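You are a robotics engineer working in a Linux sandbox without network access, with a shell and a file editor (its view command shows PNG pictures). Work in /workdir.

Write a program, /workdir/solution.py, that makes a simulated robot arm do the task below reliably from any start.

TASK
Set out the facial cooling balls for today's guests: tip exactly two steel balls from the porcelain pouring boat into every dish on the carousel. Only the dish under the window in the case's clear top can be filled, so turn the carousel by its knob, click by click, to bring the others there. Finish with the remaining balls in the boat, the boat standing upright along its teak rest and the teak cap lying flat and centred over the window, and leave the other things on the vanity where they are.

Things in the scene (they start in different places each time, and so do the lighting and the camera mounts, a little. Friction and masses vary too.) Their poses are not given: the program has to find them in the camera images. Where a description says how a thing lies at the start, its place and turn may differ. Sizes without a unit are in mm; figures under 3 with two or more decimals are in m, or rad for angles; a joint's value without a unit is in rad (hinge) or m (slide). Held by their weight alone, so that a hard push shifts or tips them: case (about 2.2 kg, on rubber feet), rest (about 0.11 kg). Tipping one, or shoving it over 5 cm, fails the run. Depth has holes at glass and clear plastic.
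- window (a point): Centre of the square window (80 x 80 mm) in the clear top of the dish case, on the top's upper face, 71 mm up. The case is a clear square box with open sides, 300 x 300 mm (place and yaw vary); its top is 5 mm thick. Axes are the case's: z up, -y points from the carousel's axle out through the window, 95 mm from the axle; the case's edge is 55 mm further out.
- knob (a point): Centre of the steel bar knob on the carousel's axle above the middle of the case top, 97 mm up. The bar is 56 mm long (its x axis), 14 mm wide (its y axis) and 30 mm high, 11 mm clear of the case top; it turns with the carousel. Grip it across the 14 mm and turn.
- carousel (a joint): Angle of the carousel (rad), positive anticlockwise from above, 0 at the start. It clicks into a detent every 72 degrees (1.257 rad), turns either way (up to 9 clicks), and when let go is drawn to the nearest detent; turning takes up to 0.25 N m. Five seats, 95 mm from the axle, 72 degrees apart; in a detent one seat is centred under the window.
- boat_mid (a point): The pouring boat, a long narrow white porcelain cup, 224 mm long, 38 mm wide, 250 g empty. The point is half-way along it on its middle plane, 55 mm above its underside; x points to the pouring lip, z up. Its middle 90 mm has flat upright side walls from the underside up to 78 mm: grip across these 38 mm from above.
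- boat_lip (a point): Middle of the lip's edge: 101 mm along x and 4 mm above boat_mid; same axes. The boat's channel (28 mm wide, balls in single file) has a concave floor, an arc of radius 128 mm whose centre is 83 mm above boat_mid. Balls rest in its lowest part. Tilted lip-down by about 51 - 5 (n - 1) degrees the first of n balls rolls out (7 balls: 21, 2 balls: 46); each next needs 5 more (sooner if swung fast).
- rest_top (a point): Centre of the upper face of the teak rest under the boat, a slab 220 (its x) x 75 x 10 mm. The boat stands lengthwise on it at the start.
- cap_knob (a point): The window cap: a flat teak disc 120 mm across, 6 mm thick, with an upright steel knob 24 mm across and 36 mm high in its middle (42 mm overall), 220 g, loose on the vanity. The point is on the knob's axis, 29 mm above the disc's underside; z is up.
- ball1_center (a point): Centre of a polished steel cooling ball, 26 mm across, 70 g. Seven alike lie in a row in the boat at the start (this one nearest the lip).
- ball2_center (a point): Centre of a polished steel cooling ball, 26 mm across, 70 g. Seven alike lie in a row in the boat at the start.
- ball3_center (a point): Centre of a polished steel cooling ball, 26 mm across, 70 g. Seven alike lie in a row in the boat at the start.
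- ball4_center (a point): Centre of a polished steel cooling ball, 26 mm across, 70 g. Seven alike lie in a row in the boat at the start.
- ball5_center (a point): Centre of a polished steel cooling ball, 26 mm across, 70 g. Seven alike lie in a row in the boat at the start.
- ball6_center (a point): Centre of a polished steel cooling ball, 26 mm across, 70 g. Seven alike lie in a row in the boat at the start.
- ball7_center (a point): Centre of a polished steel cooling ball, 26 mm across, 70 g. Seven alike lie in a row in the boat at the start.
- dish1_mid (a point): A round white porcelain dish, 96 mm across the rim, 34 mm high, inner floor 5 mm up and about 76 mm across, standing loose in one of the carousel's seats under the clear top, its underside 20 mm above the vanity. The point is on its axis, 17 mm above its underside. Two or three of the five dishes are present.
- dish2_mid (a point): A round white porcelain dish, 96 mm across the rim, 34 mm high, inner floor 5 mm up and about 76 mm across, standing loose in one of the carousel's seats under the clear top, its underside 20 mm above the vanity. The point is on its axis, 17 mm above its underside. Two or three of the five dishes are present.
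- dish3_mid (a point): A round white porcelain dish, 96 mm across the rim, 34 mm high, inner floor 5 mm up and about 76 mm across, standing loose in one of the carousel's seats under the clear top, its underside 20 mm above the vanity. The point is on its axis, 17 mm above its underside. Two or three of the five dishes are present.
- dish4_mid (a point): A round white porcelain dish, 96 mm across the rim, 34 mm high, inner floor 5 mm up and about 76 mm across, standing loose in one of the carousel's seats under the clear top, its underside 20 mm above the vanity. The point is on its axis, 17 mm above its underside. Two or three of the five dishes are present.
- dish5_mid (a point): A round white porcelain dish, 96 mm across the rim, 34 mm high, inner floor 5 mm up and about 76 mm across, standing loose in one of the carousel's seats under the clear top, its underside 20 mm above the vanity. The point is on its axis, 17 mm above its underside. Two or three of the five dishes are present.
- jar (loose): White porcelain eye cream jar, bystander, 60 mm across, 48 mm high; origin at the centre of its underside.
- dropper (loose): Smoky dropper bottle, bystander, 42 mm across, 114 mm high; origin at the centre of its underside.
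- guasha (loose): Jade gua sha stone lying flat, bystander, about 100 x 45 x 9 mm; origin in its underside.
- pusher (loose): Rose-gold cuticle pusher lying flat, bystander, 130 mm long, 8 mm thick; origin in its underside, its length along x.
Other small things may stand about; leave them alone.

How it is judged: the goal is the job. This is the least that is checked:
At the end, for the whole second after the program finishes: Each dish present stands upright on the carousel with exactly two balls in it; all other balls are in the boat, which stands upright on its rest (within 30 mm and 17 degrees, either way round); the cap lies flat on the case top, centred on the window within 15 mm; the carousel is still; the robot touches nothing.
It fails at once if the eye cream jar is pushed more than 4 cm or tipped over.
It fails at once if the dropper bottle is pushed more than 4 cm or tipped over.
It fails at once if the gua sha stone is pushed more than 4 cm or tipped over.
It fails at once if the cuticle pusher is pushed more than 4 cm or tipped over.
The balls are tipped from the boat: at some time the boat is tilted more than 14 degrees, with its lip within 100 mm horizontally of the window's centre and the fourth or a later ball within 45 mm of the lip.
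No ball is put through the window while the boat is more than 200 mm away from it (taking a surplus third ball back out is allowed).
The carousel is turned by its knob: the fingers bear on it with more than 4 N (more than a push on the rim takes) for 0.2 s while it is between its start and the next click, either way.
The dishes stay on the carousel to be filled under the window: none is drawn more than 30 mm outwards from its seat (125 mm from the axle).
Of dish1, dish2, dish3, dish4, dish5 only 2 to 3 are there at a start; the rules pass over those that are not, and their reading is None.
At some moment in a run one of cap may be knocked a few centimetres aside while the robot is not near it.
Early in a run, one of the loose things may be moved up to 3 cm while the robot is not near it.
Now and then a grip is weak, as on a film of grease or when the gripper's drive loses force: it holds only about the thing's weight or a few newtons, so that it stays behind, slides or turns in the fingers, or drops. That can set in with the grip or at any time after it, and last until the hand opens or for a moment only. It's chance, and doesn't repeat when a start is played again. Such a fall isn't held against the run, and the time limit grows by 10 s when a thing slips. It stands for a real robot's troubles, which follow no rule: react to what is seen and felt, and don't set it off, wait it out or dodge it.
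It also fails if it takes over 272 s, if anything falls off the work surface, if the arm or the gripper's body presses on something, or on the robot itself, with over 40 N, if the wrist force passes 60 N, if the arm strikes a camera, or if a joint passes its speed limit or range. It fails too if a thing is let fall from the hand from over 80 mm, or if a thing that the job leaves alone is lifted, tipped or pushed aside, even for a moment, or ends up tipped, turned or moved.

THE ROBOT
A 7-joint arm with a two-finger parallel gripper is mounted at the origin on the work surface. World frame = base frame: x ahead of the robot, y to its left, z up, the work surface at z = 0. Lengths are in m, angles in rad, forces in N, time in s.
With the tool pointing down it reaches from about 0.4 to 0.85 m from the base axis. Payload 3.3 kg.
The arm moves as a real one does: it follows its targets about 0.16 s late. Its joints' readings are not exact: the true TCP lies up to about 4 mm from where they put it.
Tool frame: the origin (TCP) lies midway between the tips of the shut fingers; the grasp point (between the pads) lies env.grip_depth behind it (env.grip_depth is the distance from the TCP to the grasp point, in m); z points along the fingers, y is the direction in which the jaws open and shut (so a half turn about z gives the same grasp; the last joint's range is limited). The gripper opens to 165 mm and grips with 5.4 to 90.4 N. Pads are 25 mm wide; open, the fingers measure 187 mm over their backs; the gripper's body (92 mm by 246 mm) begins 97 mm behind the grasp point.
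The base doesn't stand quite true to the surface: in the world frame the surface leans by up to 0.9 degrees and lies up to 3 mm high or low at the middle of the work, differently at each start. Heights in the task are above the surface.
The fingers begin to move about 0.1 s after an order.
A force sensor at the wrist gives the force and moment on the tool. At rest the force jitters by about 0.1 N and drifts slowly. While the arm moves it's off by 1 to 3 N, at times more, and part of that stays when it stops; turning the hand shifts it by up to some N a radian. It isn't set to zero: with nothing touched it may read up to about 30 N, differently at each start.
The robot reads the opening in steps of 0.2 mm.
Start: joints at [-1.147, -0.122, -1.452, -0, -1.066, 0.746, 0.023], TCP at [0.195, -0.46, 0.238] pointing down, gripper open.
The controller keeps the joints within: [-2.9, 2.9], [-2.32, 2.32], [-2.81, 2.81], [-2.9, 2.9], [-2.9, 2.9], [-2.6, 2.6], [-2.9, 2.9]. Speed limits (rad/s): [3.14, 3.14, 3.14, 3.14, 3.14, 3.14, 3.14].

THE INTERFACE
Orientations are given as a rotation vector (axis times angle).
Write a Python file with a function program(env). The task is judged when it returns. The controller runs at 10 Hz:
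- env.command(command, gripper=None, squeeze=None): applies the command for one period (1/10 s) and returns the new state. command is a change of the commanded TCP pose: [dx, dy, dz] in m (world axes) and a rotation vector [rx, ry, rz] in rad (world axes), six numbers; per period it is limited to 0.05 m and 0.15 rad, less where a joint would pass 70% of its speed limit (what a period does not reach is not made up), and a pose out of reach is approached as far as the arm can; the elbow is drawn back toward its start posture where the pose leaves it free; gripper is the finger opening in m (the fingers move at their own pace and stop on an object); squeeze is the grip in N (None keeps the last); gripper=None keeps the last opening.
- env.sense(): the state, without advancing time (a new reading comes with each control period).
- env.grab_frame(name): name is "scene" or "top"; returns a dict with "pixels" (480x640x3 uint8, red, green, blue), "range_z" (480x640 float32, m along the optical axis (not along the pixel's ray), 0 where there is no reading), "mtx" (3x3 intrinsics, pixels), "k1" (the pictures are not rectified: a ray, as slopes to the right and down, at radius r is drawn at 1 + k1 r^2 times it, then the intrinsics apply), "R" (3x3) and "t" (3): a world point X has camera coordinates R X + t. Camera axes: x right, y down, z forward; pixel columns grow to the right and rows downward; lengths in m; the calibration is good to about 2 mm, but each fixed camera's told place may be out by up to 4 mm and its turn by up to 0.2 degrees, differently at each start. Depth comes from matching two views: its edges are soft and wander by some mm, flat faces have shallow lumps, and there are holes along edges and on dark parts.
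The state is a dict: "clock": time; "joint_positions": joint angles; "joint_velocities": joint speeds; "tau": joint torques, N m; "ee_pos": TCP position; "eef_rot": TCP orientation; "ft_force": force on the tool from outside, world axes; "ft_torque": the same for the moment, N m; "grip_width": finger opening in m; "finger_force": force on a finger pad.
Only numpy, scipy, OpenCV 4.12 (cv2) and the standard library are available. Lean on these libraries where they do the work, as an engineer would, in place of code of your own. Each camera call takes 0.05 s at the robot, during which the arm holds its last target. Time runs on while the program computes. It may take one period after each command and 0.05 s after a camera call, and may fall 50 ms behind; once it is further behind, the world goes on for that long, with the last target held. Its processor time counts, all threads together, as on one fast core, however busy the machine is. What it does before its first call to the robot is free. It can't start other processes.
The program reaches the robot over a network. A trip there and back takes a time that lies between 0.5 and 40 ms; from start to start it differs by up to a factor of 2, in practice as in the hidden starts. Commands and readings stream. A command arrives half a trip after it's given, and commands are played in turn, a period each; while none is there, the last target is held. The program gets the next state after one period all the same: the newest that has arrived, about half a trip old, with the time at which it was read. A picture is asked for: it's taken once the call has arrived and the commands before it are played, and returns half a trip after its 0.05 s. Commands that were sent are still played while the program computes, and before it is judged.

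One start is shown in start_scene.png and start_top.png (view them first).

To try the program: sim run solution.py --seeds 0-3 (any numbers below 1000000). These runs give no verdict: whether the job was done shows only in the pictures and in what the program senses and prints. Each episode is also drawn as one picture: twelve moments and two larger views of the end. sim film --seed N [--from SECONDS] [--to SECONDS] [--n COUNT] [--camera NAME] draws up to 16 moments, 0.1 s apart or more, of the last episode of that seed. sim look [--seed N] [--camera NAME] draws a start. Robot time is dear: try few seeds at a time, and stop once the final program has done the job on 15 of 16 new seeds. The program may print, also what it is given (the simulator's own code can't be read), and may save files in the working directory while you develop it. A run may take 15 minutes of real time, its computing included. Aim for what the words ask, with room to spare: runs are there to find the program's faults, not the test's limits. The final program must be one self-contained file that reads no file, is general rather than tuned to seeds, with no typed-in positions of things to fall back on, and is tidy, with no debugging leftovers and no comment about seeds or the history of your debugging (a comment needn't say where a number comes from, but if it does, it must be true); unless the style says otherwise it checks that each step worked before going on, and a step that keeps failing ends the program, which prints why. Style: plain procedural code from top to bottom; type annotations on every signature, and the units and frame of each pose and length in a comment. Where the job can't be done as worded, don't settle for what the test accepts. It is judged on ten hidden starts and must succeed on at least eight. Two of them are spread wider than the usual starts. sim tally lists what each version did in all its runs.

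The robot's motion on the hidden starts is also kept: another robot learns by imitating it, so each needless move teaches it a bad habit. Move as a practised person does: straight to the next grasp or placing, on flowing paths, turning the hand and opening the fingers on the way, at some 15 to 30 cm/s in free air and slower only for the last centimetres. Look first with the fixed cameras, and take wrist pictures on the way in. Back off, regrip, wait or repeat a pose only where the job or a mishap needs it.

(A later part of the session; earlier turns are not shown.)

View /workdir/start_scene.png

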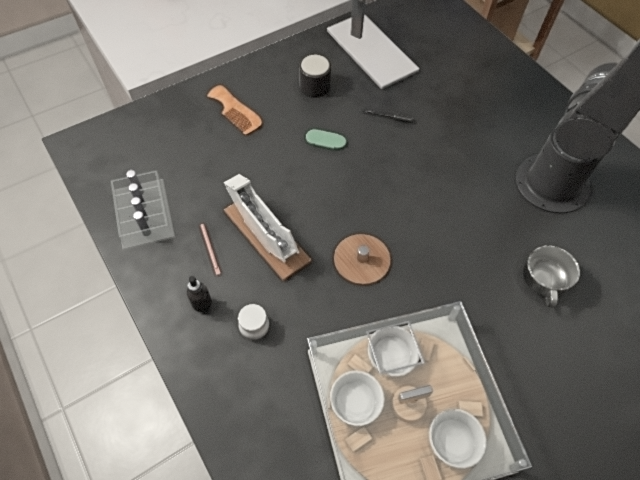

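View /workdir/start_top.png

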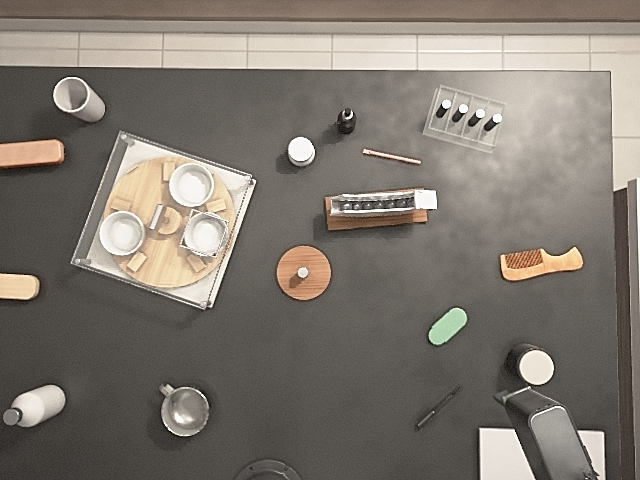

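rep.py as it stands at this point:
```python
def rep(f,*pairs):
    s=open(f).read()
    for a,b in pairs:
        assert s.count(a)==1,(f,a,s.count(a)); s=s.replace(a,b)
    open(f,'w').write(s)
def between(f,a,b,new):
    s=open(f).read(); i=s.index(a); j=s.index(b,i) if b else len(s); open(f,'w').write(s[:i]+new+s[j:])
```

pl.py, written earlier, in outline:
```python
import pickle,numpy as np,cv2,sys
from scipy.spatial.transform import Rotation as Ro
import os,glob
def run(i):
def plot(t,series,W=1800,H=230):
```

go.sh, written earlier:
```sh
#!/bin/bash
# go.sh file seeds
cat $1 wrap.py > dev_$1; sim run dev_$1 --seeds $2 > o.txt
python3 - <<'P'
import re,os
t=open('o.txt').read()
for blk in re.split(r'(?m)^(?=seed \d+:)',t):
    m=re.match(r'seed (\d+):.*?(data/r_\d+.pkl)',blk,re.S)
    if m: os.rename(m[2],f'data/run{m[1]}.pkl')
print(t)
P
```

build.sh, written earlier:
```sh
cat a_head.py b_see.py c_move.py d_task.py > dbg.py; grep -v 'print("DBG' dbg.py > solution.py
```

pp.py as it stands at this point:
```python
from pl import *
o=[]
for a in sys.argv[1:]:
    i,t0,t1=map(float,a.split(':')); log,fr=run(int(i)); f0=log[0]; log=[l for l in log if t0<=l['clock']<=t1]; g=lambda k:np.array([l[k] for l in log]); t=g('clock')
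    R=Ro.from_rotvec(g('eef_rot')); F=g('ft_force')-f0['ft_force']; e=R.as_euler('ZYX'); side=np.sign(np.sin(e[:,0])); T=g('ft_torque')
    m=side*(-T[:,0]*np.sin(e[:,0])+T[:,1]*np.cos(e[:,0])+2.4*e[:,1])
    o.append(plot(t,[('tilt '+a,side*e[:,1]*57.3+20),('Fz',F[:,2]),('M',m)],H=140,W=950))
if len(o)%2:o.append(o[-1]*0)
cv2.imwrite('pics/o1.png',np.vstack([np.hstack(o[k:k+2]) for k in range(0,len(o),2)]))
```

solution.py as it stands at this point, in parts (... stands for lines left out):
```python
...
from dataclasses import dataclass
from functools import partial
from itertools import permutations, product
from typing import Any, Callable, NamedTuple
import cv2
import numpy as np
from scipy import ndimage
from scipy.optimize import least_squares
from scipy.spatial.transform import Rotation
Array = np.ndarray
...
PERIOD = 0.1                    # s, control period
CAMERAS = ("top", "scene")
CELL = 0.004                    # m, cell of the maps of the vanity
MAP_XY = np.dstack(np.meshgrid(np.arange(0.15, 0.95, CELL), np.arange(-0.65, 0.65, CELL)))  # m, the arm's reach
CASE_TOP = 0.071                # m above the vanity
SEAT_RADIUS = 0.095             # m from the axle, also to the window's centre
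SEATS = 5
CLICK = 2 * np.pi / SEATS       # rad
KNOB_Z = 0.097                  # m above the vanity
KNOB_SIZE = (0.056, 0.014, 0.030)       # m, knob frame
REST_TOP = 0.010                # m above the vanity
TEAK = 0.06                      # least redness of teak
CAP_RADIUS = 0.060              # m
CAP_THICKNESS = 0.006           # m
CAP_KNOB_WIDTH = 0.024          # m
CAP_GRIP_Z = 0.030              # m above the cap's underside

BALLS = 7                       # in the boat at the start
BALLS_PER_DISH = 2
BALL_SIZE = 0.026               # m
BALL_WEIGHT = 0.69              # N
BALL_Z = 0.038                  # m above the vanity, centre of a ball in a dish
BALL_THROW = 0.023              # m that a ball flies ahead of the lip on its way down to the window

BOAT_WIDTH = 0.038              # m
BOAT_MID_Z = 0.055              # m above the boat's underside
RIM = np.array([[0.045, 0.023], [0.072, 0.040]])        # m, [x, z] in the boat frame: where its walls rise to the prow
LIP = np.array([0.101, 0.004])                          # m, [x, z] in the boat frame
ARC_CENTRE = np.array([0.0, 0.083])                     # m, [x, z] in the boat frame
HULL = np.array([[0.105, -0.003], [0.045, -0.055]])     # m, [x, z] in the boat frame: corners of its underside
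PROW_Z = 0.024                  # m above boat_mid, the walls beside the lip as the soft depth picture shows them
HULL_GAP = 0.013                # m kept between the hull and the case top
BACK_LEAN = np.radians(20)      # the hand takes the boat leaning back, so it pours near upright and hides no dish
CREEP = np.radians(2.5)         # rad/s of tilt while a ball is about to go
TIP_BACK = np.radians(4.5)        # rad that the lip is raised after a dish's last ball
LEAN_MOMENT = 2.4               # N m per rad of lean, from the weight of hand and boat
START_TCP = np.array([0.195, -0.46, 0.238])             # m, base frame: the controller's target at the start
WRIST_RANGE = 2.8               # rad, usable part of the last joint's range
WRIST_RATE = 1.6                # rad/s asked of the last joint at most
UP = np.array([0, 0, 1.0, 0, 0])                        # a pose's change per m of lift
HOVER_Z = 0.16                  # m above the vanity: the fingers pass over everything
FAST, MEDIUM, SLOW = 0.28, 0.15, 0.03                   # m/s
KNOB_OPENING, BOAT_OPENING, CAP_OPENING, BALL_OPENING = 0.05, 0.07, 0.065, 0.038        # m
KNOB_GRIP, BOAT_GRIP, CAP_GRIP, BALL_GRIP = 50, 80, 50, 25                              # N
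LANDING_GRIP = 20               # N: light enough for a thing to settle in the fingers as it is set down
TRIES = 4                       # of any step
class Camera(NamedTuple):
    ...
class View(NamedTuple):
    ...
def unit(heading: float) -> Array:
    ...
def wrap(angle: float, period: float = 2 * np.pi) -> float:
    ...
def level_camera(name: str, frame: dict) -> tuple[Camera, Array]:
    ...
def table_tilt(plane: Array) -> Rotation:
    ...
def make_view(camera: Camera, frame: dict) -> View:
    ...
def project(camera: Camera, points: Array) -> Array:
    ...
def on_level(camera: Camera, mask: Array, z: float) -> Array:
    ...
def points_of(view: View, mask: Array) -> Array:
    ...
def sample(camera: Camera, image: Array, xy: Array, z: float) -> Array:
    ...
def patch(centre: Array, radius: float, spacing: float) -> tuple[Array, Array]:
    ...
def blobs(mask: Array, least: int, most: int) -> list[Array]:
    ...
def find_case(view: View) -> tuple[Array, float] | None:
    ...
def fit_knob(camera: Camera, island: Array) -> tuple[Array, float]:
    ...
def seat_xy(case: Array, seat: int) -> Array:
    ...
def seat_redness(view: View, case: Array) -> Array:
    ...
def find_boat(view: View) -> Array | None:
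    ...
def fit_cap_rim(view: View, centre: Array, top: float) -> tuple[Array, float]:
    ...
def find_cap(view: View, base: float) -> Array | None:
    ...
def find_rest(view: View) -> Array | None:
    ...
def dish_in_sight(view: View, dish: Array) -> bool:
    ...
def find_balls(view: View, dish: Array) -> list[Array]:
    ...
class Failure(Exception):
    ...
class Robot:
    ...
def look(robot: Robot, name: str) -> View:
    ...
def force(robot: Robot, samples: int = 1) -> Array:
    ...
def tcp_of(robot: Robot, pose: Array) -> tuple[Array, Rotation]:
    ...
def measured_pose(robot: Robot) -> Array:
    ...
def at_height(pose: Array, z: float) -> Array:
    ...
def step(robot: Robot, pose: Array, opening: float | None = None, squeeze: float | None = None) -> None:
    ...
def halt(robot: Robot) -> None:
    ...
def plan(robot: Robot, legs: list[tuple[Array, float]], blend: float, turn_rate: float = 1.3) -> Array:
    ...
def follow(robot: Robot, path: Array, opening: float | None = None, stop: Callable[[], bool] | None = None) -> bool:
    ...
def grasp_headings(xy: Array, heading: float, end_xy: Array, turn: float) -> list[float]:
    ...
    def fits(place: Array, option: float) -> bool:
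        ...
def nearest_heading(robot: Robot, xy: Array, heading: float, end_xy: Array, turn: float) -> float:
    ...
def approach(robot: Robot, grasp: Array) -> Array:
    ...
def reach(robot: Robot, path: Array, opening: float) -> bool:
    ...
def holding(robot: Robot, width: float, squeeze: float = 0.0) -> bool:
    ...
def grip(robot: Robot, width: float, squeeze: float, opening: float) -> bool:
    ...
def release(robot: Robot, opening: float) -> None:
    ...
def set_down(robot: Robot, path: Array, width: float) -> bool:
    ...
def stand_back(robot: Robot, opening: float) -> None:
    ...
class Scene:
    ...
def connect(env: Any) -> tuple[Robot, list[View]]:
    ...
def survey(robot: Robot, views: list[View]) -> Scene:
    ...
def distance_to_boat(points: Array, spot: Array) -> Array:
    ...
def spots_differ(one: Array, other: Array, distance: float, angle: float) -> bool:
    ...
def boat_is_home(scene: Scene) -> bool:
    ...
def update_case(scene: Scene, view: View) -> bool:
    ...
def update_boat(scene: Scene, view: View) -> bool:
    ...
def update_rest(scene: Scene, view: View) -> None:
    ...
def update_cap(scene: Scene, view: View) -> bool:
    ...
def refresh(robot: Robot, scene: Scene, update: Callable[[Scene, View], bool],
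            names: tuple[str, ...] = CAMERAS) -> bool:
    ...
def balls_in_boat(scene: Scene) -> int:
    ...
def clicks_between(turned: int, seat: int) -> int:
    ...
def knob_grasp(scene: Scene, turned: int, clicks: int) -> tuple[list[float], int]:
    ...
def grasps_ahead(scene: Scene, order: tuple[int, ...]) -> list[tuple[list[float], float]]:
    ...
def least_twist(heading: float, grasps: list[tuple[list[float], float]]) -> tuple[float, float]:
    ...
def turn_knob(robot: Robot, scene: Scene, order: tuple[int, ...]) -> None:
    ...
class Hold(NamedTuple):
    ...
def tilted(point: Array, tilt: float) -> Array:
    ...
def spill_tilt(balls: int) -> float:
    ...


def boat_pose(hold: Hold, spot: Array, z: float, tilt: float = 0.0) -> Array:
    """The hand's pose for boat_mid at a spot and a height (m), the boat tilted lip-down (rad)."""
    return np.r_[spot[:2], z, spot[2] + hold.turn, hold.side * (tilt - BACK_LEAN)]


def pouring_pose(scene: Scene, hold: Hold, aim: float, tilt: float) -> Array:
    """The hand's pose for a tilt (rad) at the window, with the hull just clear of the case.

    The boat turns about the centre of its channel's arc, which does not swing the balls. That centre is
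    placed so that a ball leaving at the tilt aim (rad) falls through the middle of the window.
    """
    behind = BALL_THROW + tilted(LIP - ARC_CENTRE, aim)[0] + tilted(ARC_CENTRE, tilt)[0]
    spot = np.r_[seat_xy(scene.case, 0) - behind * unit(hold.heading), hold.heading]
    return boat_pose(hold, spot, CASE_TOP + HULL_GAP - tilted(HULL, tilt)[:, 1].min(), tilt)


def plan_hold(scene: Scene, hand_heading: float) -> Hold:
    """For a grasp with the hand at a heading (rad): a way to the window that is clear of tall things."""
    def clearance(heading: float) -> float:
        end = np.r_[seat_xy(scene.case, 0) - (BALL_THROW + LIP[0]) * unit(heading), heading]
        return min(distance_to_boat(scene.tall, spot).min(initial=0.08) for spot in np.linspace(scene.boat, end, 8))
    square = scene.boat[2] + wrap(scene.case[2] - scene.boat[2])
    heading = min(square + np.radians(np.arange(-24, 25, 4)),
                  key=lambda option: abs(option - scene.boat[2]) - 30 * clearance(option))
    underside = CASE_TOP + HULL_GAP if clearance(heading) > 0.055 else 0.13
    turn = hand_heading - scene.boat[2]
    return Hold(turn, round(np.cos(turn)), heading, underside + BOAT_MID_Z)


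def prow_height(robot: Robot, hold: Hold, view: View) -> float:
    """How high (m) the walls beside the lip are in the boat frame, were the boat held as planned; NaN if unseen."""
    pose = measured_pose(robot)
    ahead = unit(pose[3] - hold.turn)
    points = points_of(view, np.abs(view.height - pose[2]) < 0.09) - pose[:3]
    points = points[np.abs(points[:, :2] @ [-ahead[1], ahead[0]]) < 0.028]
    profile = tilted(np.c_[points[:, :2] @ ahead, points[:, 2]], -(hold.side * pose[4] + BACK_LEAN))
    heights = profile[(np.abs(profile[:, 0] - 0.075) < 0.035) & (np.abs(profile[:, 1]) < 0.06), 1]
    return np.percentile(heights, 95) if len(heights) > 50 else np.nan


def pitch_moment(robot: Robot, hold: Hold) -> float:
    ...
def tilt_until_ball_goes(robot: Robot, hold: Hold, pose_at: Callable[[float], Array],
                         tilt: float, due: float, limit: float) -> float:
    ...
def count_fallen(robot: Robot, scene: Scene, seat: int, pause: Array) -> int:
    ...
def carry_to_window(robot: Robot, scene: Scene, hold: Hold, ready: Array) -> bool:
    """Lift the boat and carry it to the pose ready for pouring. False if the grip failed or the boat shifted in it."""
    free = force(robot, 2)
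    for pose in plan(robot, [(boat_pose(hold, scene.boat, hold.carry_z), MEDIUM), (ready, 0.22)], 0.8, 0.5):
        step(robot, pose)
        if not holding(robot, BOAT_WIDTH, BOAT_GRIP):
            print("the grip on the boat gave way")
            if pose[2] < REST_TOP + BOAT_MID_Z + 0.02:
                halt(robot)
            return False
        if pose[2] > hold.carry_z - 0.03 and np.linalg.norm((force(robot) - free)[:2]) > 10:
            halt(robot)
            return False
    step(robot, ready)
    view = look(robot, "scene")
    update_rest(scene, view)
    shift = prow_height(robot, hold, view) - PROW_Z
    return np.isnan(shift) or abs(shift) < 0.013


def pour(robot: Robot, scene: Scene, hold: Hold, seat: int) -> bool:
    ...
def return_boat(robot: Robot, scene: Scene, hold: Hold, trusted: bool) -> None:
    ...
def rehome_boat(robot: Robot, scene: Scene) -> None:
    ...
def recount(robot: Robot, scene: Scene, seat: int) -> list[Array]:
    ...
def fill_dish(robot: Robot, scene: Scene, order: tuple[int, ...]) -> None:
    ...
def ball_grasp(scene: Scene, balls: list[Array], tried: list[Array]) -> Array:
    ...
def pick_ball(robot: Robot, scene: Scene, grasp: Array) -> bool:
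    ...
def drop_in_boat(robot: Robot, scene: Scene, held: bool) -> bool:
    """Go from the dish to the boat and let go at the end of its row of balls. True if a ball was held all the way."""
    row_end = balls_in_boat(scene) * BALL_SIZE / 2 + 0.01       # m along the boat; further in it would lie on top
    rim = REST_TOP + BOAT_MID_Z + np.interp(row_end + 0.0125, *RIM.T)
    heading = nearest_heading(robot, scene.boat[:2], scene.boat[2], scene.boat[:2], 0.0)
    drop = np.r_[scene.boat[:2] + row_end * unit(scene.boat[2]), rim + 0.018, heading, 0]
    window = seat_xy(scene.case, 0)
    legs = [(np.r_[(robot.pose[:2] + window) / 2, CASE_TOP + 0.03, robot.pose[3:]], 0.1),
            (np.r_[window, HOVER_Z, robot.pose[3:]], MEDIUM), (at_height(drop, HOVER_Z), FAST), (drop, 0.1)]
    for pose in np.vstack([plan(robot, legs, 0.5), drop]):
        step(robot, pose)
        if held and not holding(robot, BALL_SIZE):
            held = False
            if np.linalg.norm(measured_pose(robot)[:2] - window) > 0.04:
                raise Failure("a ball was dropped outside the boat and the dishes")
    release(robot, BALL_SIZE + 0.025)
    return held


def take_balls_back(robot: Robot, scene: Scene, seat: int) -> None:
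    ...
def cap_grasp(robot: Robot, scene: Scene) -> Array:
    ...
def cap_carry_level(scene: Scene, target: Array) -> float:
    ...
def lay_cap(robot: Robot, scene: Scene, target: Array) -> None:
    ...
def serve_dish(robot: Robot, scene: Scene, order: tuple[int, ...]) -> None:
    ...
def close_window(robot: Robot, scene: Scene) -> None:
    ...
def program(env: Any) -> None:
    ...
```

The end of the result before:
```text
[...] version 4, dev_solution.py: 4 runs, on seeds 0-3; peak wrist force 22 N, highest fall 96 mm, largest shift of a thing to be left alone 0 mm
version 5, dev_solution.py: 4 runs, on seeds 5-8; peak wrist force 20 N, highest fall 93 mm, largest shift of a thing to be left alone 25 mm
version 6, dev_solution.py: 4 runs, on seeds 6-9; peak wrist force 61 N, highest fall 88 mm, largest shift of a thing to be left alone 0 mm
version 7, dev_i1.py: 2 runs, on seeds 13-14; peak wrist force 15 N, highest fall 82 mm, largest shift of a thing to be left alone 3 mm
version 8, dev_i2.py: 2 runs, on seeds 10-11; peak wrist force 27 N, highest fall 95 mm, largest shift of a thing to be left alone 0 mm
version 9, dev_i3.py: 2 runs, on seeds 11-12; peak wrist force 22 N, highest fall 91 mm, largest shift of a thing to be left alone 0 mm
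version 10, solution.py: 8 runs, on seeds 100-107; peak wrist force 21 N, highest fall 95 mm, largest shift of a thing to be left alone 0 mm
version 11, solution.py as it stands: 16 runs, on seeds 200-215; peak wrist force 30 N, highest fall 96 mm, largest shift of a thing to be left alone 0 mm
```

```bash
cd /workdir; mkdir -p data; python3 - <<'E'
import cv2,numpy as np
o=[]
for s in (5,6,7,8):
    im=cv2.imread(f'pics/film_26_{s}.png'); a=cv2.cvtColor(im[:225,:300],6); b=cv2.cvtColor(im[450:675,900:1200],6)
    o.append(cv2.resize(np.dstack([a,b,b]),None,fx=2.6,fy=2.6))
cv2.imwrite('pics/o1.png',np.vstack([np.hstack(o[:2]),np.hstack(o[2:])]))
from rep import *
between('a_head.py','HULL = np','BACK_LEAN','''HULL = np.linspace([0.105, -0.003], [0.045, -0.055], 61)    # m, [x, z] in the boat frame: its underside, lip to foot
PROW_Z = 0.024                  # m above boat_mid, the walls beside the lip as the soft depth picture shows them
HULL_GAP = 0.006                # m between the hull and the case top when pouring
CARRY_Z = 0.084                 # m above the vanity, the boat's underside on its way
FOOT_Z = 0.057                  # m above the vanity, the boat's foot at its lowest beside the case: over jar and cap
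''')
rep('a_head.py',("BALL_THROW = 0.023              # m that a ball flies ahead of the lip on its way down to the window","LIP_SHORT = 0.026               # m that the lip stays short of the window's centre, as a ball flies on ahead"),
("SEATS = 5","CASE_EDGE = 0.055               # m from the window's centre outwards\nSEATS = 5"))
between('d_task.py','def pouring_pose','def prow_height','''def pouring_pose(scene: Scene, hold: Hold, aim: float, tilt: float) -> Array:
    """The hand's pose for a tilt (rad) at the window.

    The boat turns about the centre of its channel's arc, which does not swing the balls. That centre is
    placed so that a ball leaving at the tilt aim (rad) falls through the window. To keep the fall short,
    the hull just clears the case top's edge and the foot hangs down beside it.
    """
    behind = LIP_SHORT + tilted(LIP - ARC_CENTRE, aim)[0] + tilted(ARC_CENTRE, tilt)[0]
    spot = np.r_[seat_xy(scene.case, 0) - behind * unit(hold.heading), hold.heading]
    askew = wrap(hold.heading - scene.case[2])
    edge = behind - CASE_EDGE / np.cos(askew) - BOAT_WIDTH / 2 * abs(np.tan(askew))     # m ahead of boat_mid
    ahead, up = tilted(HULL, tilt).T
    z = max(CASE_TOP + HULL_GAP - up[ahead >= min(edge, ahead.max())].min(), FOOT_Z - up.min())
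    return boat_pose(hold, spot, z, tilt)


def plan_hold(scene: Scene, hand_heading: float) -> Hold:
    """For a grasp with the hand at a heading (rad): a way to the window, square to the case unless tall things bar it."""
    def clearance(heading: float) -> float:
        end = np.r_[seat_xy(scene.case, 0) - (LIP_SHORT + LIP[0]) * unit(heading), heading]
        return min(distance_to_boat(scene.tall, spot).min(initial=0.075) for spot in np.linspace(scene.boat, end, 8))
    square = scene.boat[2] + wrap(scene.case[2] - scene.boat[2])
    heading = min(square + np.radians(np.arange(-24, 25, 4)),
                  key=lambda option: abs(option - square) - 30 * clearance(option))
    underside = CARRY_Z if clearance(heading) > 0.055 else 0.13
    turn = hand_heading - scene.boat[2]
    return Hold(turn, round(np.cos(turn)), heading, underside + BOAT_MID_Z)


''')
rep('d_task.py',("rim + 0.018","rim + 0.016"),("a way to the window, square to the case unless tall things bar it","a way to the window, square to the case if nothing bars it"),
("if pose[2] > hold.carry_z - 0.03 and","if pose[2] > REST_TOP + BOAT_MID_Z + 0.04 and"))
E
sh build.sh; awk 'length>120{print FILENAME": "FNR}' solution.py
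cat > t8.py <<'E'
exec(open('solution.py').read())
rng=np.random.default_rng(0); worst=[]
class R: pass
for k in range(400):
    case=np.array([rng.uniform(.52,.62),rng.uniform(.17,.24),np.radians(rng.uniform(58,122))])
    boat=np.array([rng.uniform(.5,.7),rng.uniform(-.37,-.1),np.radians(rng.uniform(68,112))])
    sc=Scene(case,0,0,{},boat,boat,0,np.zeros((0,2))); h=plan_hold(sc,boat[2]); ax=np.array([unit(case[2]),unit(case[2]+np.pi/2)])
    if abs((boat[:2]+np.outer([.11],unit(boat[2]))-case[:2])@ax.T).max()<.19: continue
    def clr(path):
        m=1;f=1
        for p in path:
            a,u=tilted(HULL,p[4]+BACK_LEAN).T
            for s in(-.019,.019):
                P=p[:2]+a[:,None]*unit(p[3])+s*unit(p[3]+np.pi/2); o=(abs((P-case[:2])@ax.T)<.15).all(1)
                if o.any(): m=min(m,(p[2]+u[o]).min()-CASE_TOP)
        return m
    row=[]
    for n in(7,5,3):
        due=spill_tilt(n); pa=partial(pouring_pose,sc,h,due+np.radians(2)); r=R(); r.velocity=np.zeros(5); r.pose=boat_pose(h,boat,.065)
        a=clr(plan(r,[(boat_pose(h,boat,h.carry_z),MEDIUM),(pa(due-np.radians(11)),.22)],.8,.5))
        r.pose=pa(due+np.radians(.5)); l=boat_pose(h,boat,.065)
        row+=[a,clr(plan(r,[(at_height(l,h.carry_z),.22),(l+.009*UP,MEDIUM)],.7,.8))]
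    worst.append(row)
print((np.min(worst,0)*1000).round(1))
for n in(7,5,3):
    due=spill_tilt(n)
    for d in(-11,-2,0,2,5):
        t=due+np.radians(d); p=pouring_pose(sc,h,due+np.radians(2),t); print(n,d,'lip z %.0f foot %.0f'%(1000*(p[2]+tilted(LIP,t)[1]),1000*(p[2]+tilted(HULL,t)[:,1].min())),end=' | ')
    print()
E
python3 t8.py
```

View /workdir/pics/o1.png

```text
[5.4 6.2 5.8 6.2 5.9 6.2]
7 -11 lip z 118 foot 69 | 7 -2 lip z 101 foot 62 | 7 0 lip z 97 foot 62 | 7 2 lip z 95 foot 62 | 7 5 lip z 91 foot 62 | 
5 -11 lip z 107 foot 70 | 5 -2 lip z 93 foot 68 | 5 0 lip z 91 foot 69 | 5 2 lip z 89 foot 69 | 5 5 lip z 87 foot 72 | 
3 -11 lip z 96 foot 73 | 3 -2 lip z 86 foot 75 | 3 0 lip z 85 foot 77 | 3 2 lip z 85 foot 77 | 3 5 lip z 85 foot 77 |
```

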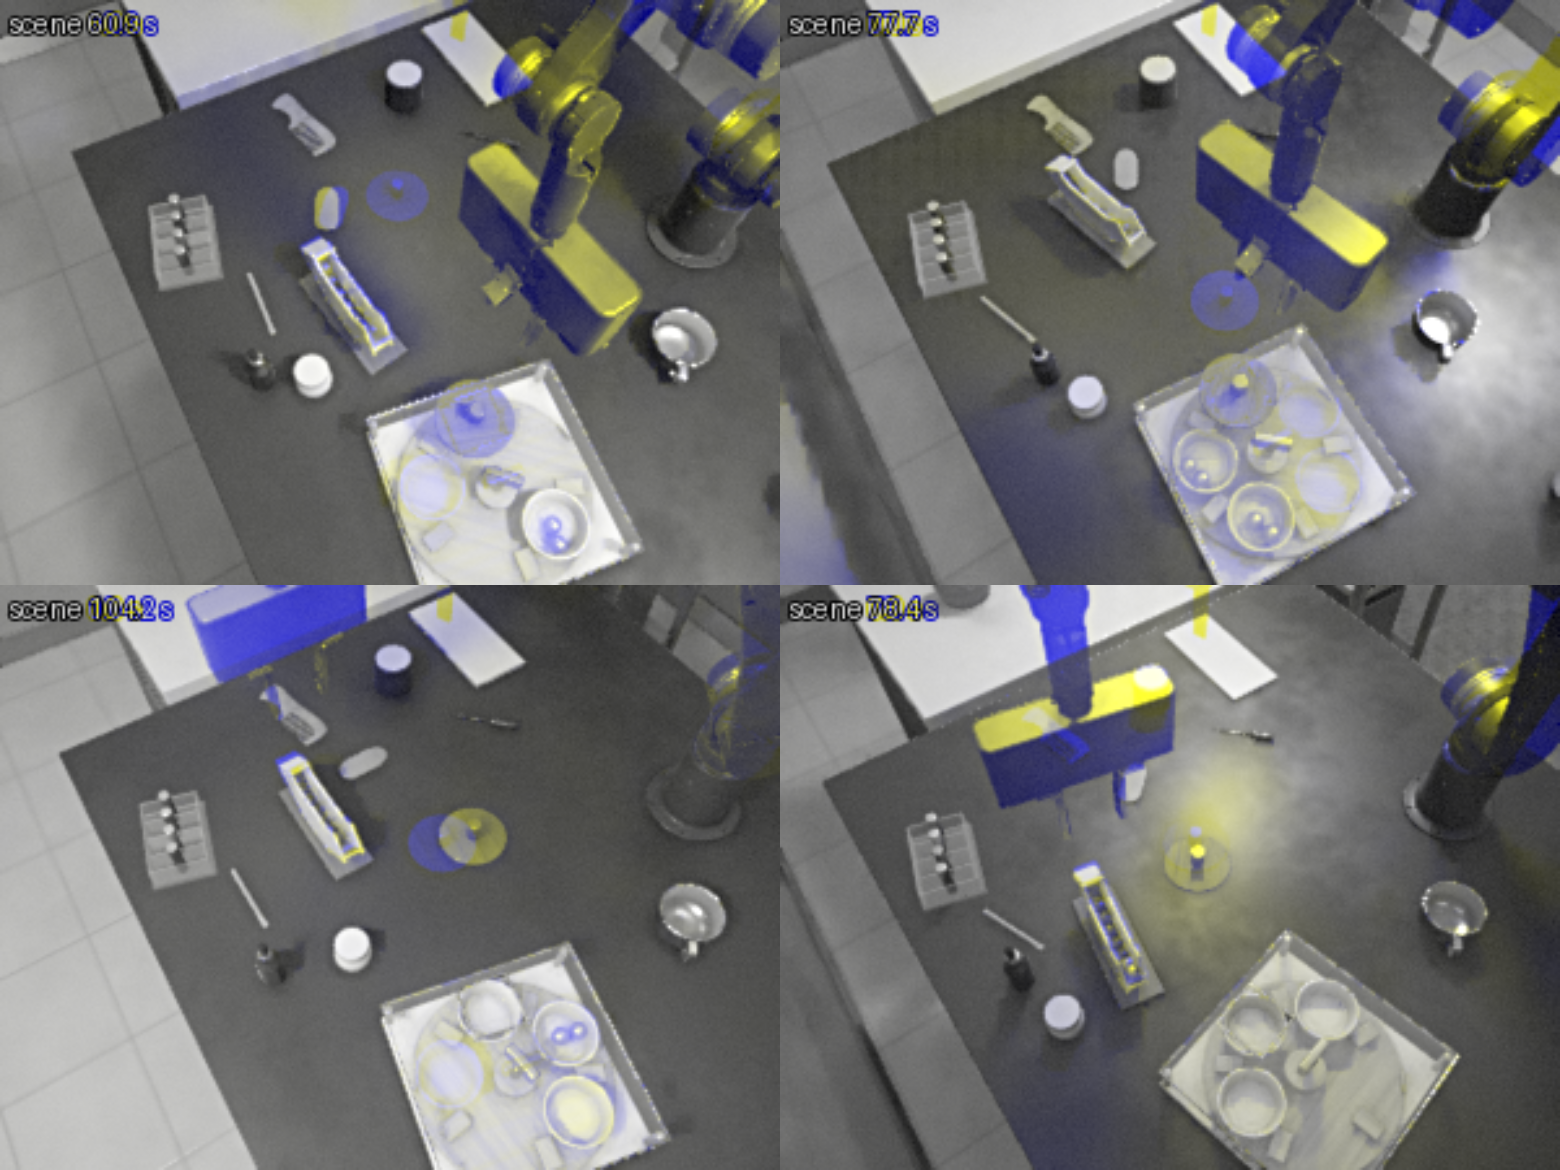

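```bash
cd /workdir; sim film --seed 5 --from 46.6 --to 48.4 --n 8 --camera scene; cp $(ls -t pics/part_*_5.png | head -1) pics/o2.png; ./go.sh dbg.py 300-303 | grep -v "cap b\|cap a\|drawn\|has its"; sim tally | tail -1; python3 - <<'E'
from pl import *
o=[]
for i in range(300,304):
    log,fr=run(i); g=lambda k:np.array([l[k] for l in log]); o.append(plot(g('clock'),[('F %d'%i,np.clip(g('ft_force')-log[0]['ft_force'],-10,6))],H=330))
cv2.imwrite('pics/o.png',np.vstack(o))
E
```

View /workdir/pics/o2.png

View /workdir/pics/o.png

```text
picture: /workdir/pics/part_7_5.png
seed 300: ran (50.93 s, 0.17 s of it while the program computed)
  peaks (forces smoothed over 0.04 s; joint_speed as a share of its limit): {'wrist_N': 14.39, 'joint_speed': 0.43}
  printed:
       0.2 DBG [0.5808 0.2039 1.3703] (1, 3) [ 0.5624 -0.2501  1.7636] [ 0.3588 -0.2981  0.    ]
      12.2 DBG prow 22.6
      14.2 DBG   lost 0.71 seen 1
      14.2 DBG tip 20.5 18.6 1
      16.8 DBG   lost 0.7 seen 1
      16.8 DBG tip 23.6 24.8 1
      19.7 DBG recount 2 [2, 2]
      33.0 DBG prow 24.1
      34.9 DBG   lost 0.45 seen 1
      34.9 DBG tip 30.5 28.6 1
      37.7 DBG   lost 0.52 seen 1
      37.7 DBG tip 33.6 35.0 1
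      40.5 DBG recount 2 [2, 2]
      49.4 DBG cap [-0.0001 -0.0019]
      49.4 the cap lies over the window, 2 mm off its centre
      49.4 DBG boat [0. 0. 0.]
      49.4 Done: 2 dishes filled, the boat on its rest, the window capped.
    data/r_907458.pkl
seed 301: ran (63.45 s, 0.07 s of it while the program computed)
  peaks (forces smoothed over 0.04 s; joint_speed as a share of its limit): {'wrist_N': 18.82, 'joint_speed': 0.55}
  printed:
       0.2 DBG [0.5642 0.1798 1.9228] (1, 2, 3) [ 0.6241 -0.11    1.5698] [ 0.48   -0.1677  0.    ]
      12.2 DBG prow 27.9
      15.3 DBG   lost 1.05 seen 2
      15.3 DBG tip 20.5 21.4 2
      17.7 DBG recount 2 [2, 2]
      27.8 DBG prow 27.3
      29.9 DBG   lost 0.71 seen 1
      29.9 DBG tip 30.5 28.9 1
      32.5 DBG   lost 0.93 seen 1
      32.5 DBG tip 33.9 35.0 1
      35.0 DBG recount 2 [2, 2]
      45.4 DBG prow 26.4
      47.6 DBG   lost 0.53 seen 1
      47.6 DBG tip 40.5 39.1 1
      50.6 DBG   lost 0.5 seen 1
      50.6 DBG tip 44.1 46.0 1
      53.2 DBG recount 2 [2, 2]
      61.9 DBG cap [ 0.0013 -0.0024]
      61.9 the cap lies over the window, 3 mm off its centre
      62.0 DBG boat [0. 0. 0.]
      62.0 Done: 3 dishes filled, the boat on its rest, the window capped.
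    data/r_1164475.pkl
seed 302: ran (73.04 s, 0.12 s of it while the program computed)
  peaks (forces smoothed over 0.04 s; joint_speed as a share of its limit): {'wrist_N': 14.23, 'joint_speed': 0.39}
  printed:
       0.2 DBG [0.5878 0.2113 1.618 ] (4, 1, 2) [ 0.6614 -0.2412  1.2975] [ 0.4321 -0.1237  0.    ]
      12.5 DBG prow 22.4
      14.6 DBG   lost 0.51 seen 1
      14.6 DBG tip 20.5 19.1 1
      17.0 DBG   lost 0.67 seen 1
      17.0 DBG tip 24.1 24.5 1
      19.9 DBG recount 2 [2, 2]
      32.5 DBG prow 22.2
      34.5 DBG   lost 0.69 seen 1
      34.5 DBG tip 30.5 28.6 1
      37.2 DBG   lost 0.72 seen 1
      37.2 DBG tip 33.6 34.8 1
      40.0 DBG recount 2 [2, 2]
      49.1 the grip on the boat gave way
      50.0 DBG recount 0 [0, 0]
      50.9 the grip on the boat gave way
      51.7 DBG recount 0 [0, 0]
      55.1 DBG prow 20.4
      57.2 DBG   lost 0.76 seen 1
      57.2 DBG tip 40.5 38.9 1
      60.3 DBG   lost 0.73 seen 1
      60.3 DBG tip 43.9 46.0 1
      63.2 DBG recount 2 [2, 2]
      71.5 DBG cap [-0.0011  0.001 ]
      71.5 the cap lies over the window, 2 mm off its centre
      71.5 DBG boat [0. 0. 0.]
      71.5 Done: 3 dishes filled, the boat on its rest, the window capped.
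    data/r_1134369.pkl
seed 303: ran (50.46 s, 0.07 s of it while the program computed)
  peaks (forces smoothed over 0.04 s; joint_speed as a share of its limit): {'wrist_N': 15.86, 'joint_speed': 0.52}
  printed:
       0.2 DBG [0.5547 0.1918 1.3854] (4, 2) [ 0.6039 -0.2646  1.6069] [ 0.4599 -0.0588  0.    ]
      12.8 DBG prow 23.0
      16.0 DBG   lost 0.99 seen 2
      16.0 DBG tip 20.5 21.9 2
      18.9 DBG recount 2 [2, 2]
      29.0 the grip on the boat gave way
      29.9 DBG recount 0 [0, 0]
      33.4 DBG prow 23.0
      35.4 DBG   lost 0.6 seen 1
      35.4 DBG tip 30.5 28.9 1
      38.2 DBG   lost 0.57 seen 1
      38.2 DBG tip 33.9 35.3 1
      41.2 DBG recount 2 [2, 2]
      48.9 DBG cap [-0.0011 -0.0053]
      48.9 the cap lies over the window, 5 mm off its centre
      49.0 DBG boat [0. 0. 0.]
      49.0 Done: 2 dishes filled, the boat on its rest, the window capped.
    data/r_1271532.pkl
4 run

The program as it stands hasn't run.
```

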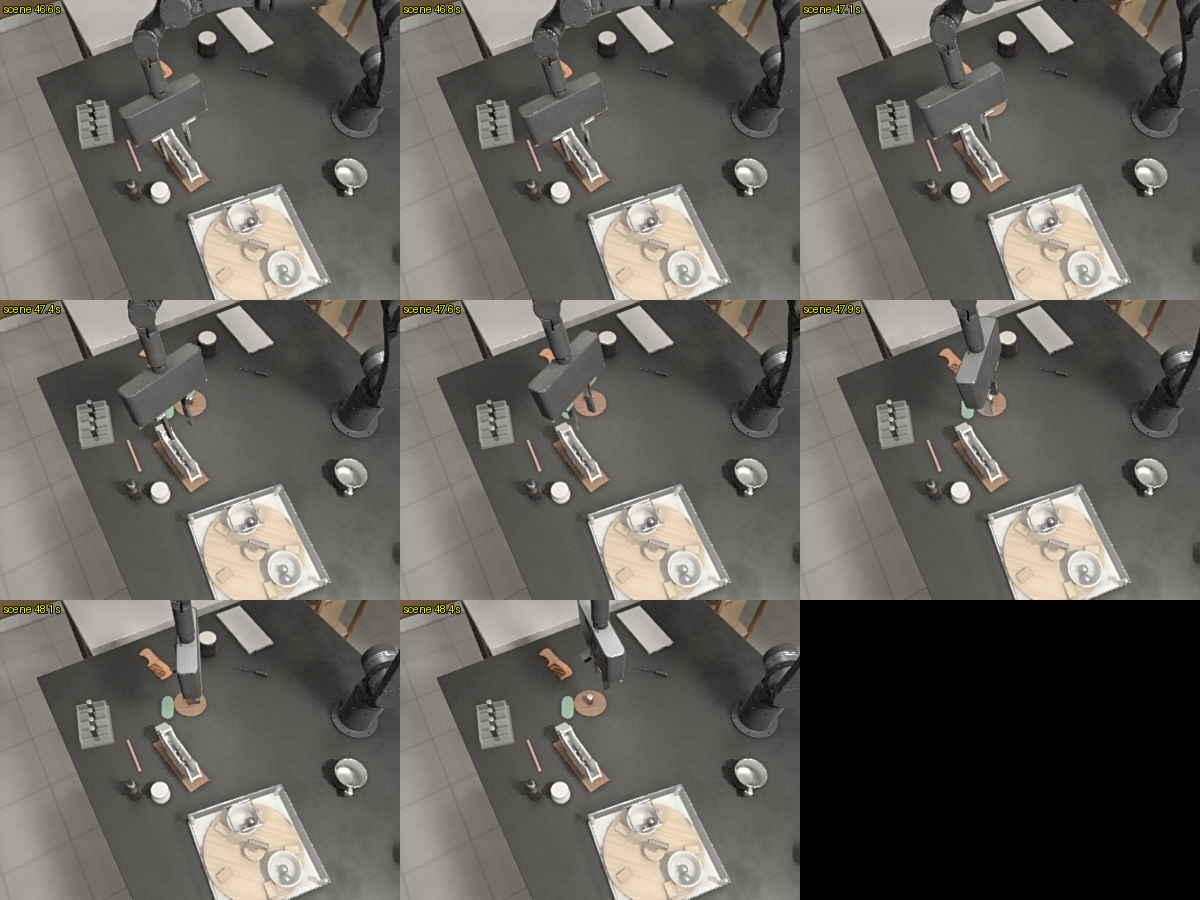

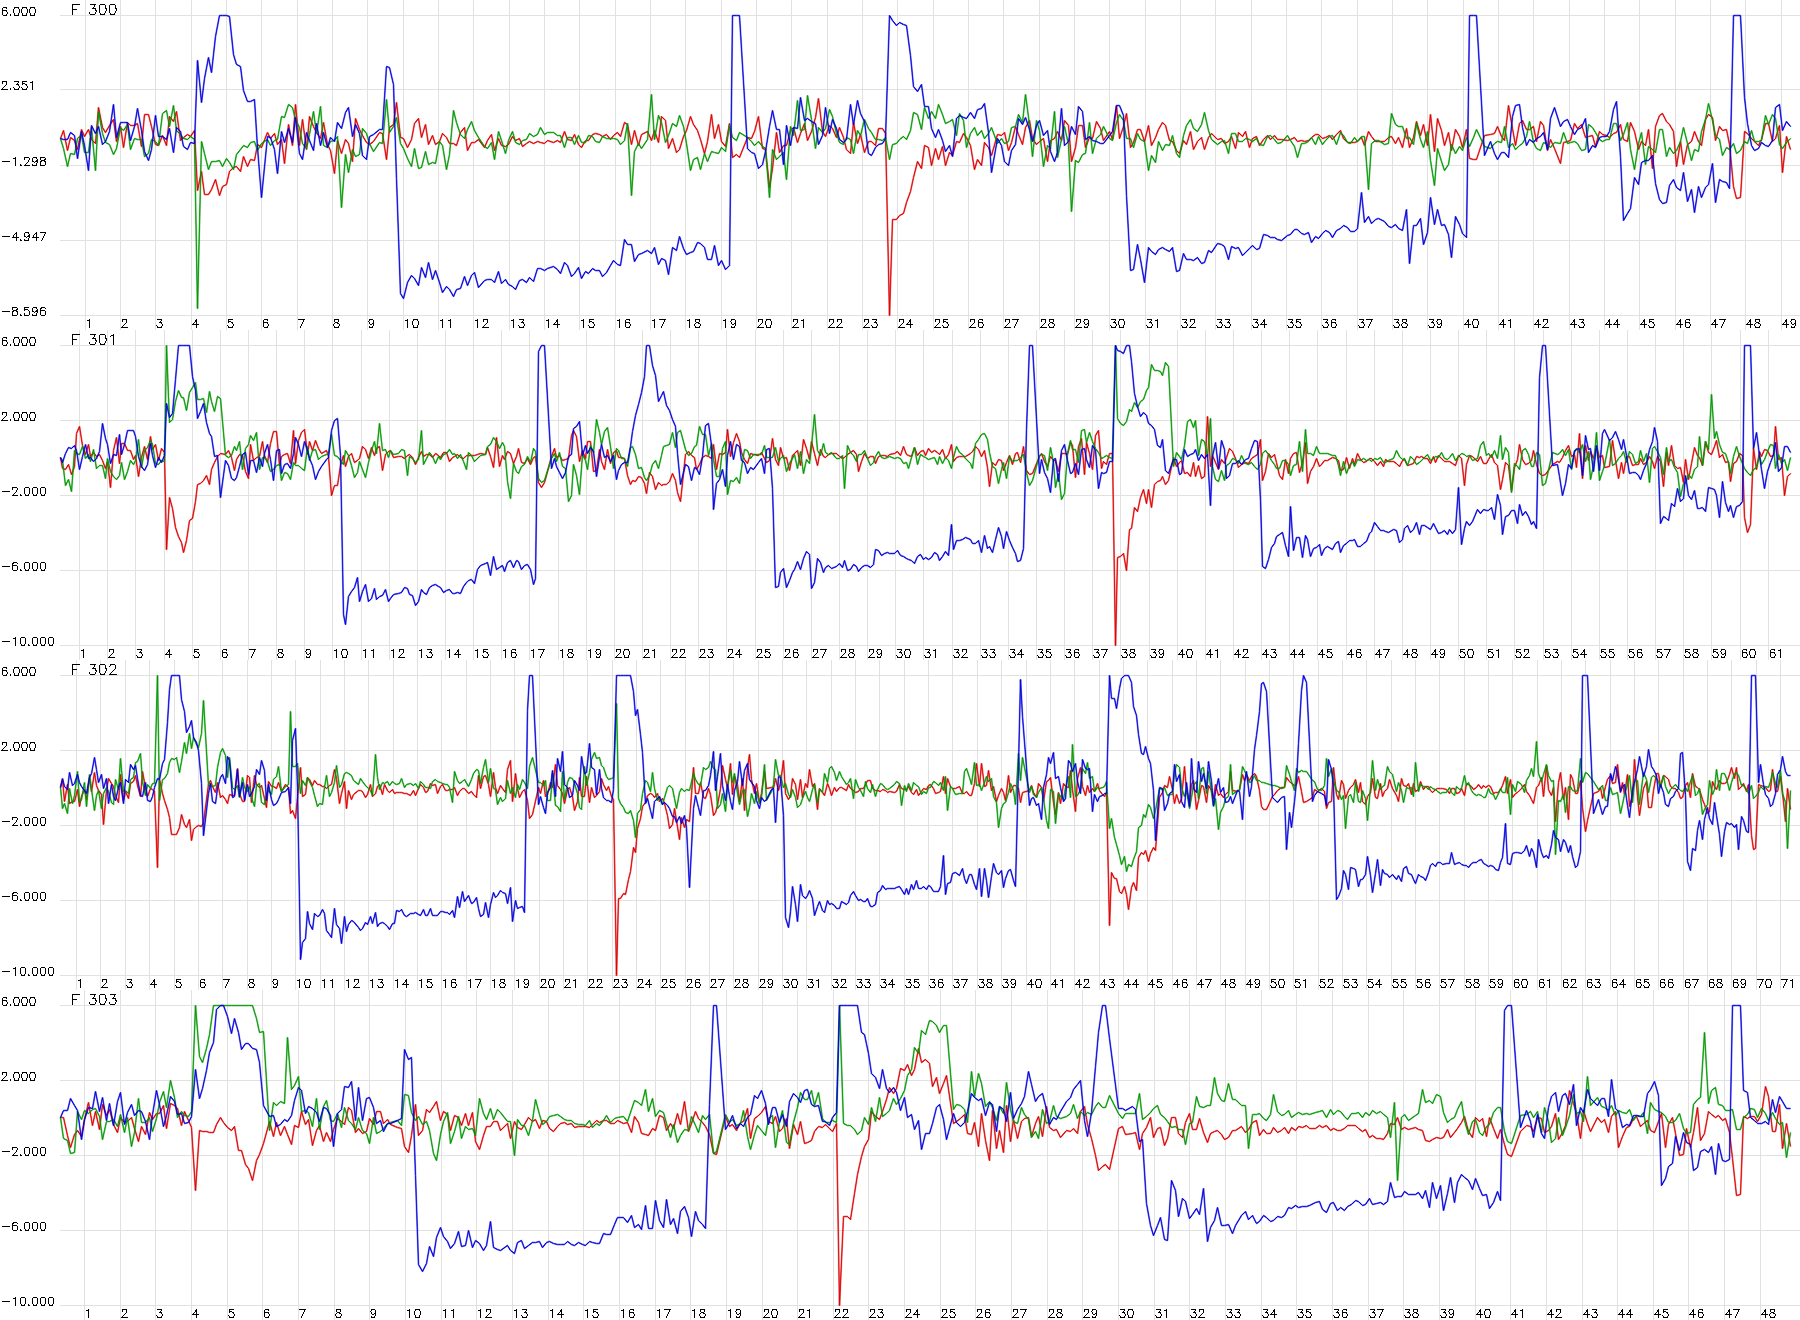

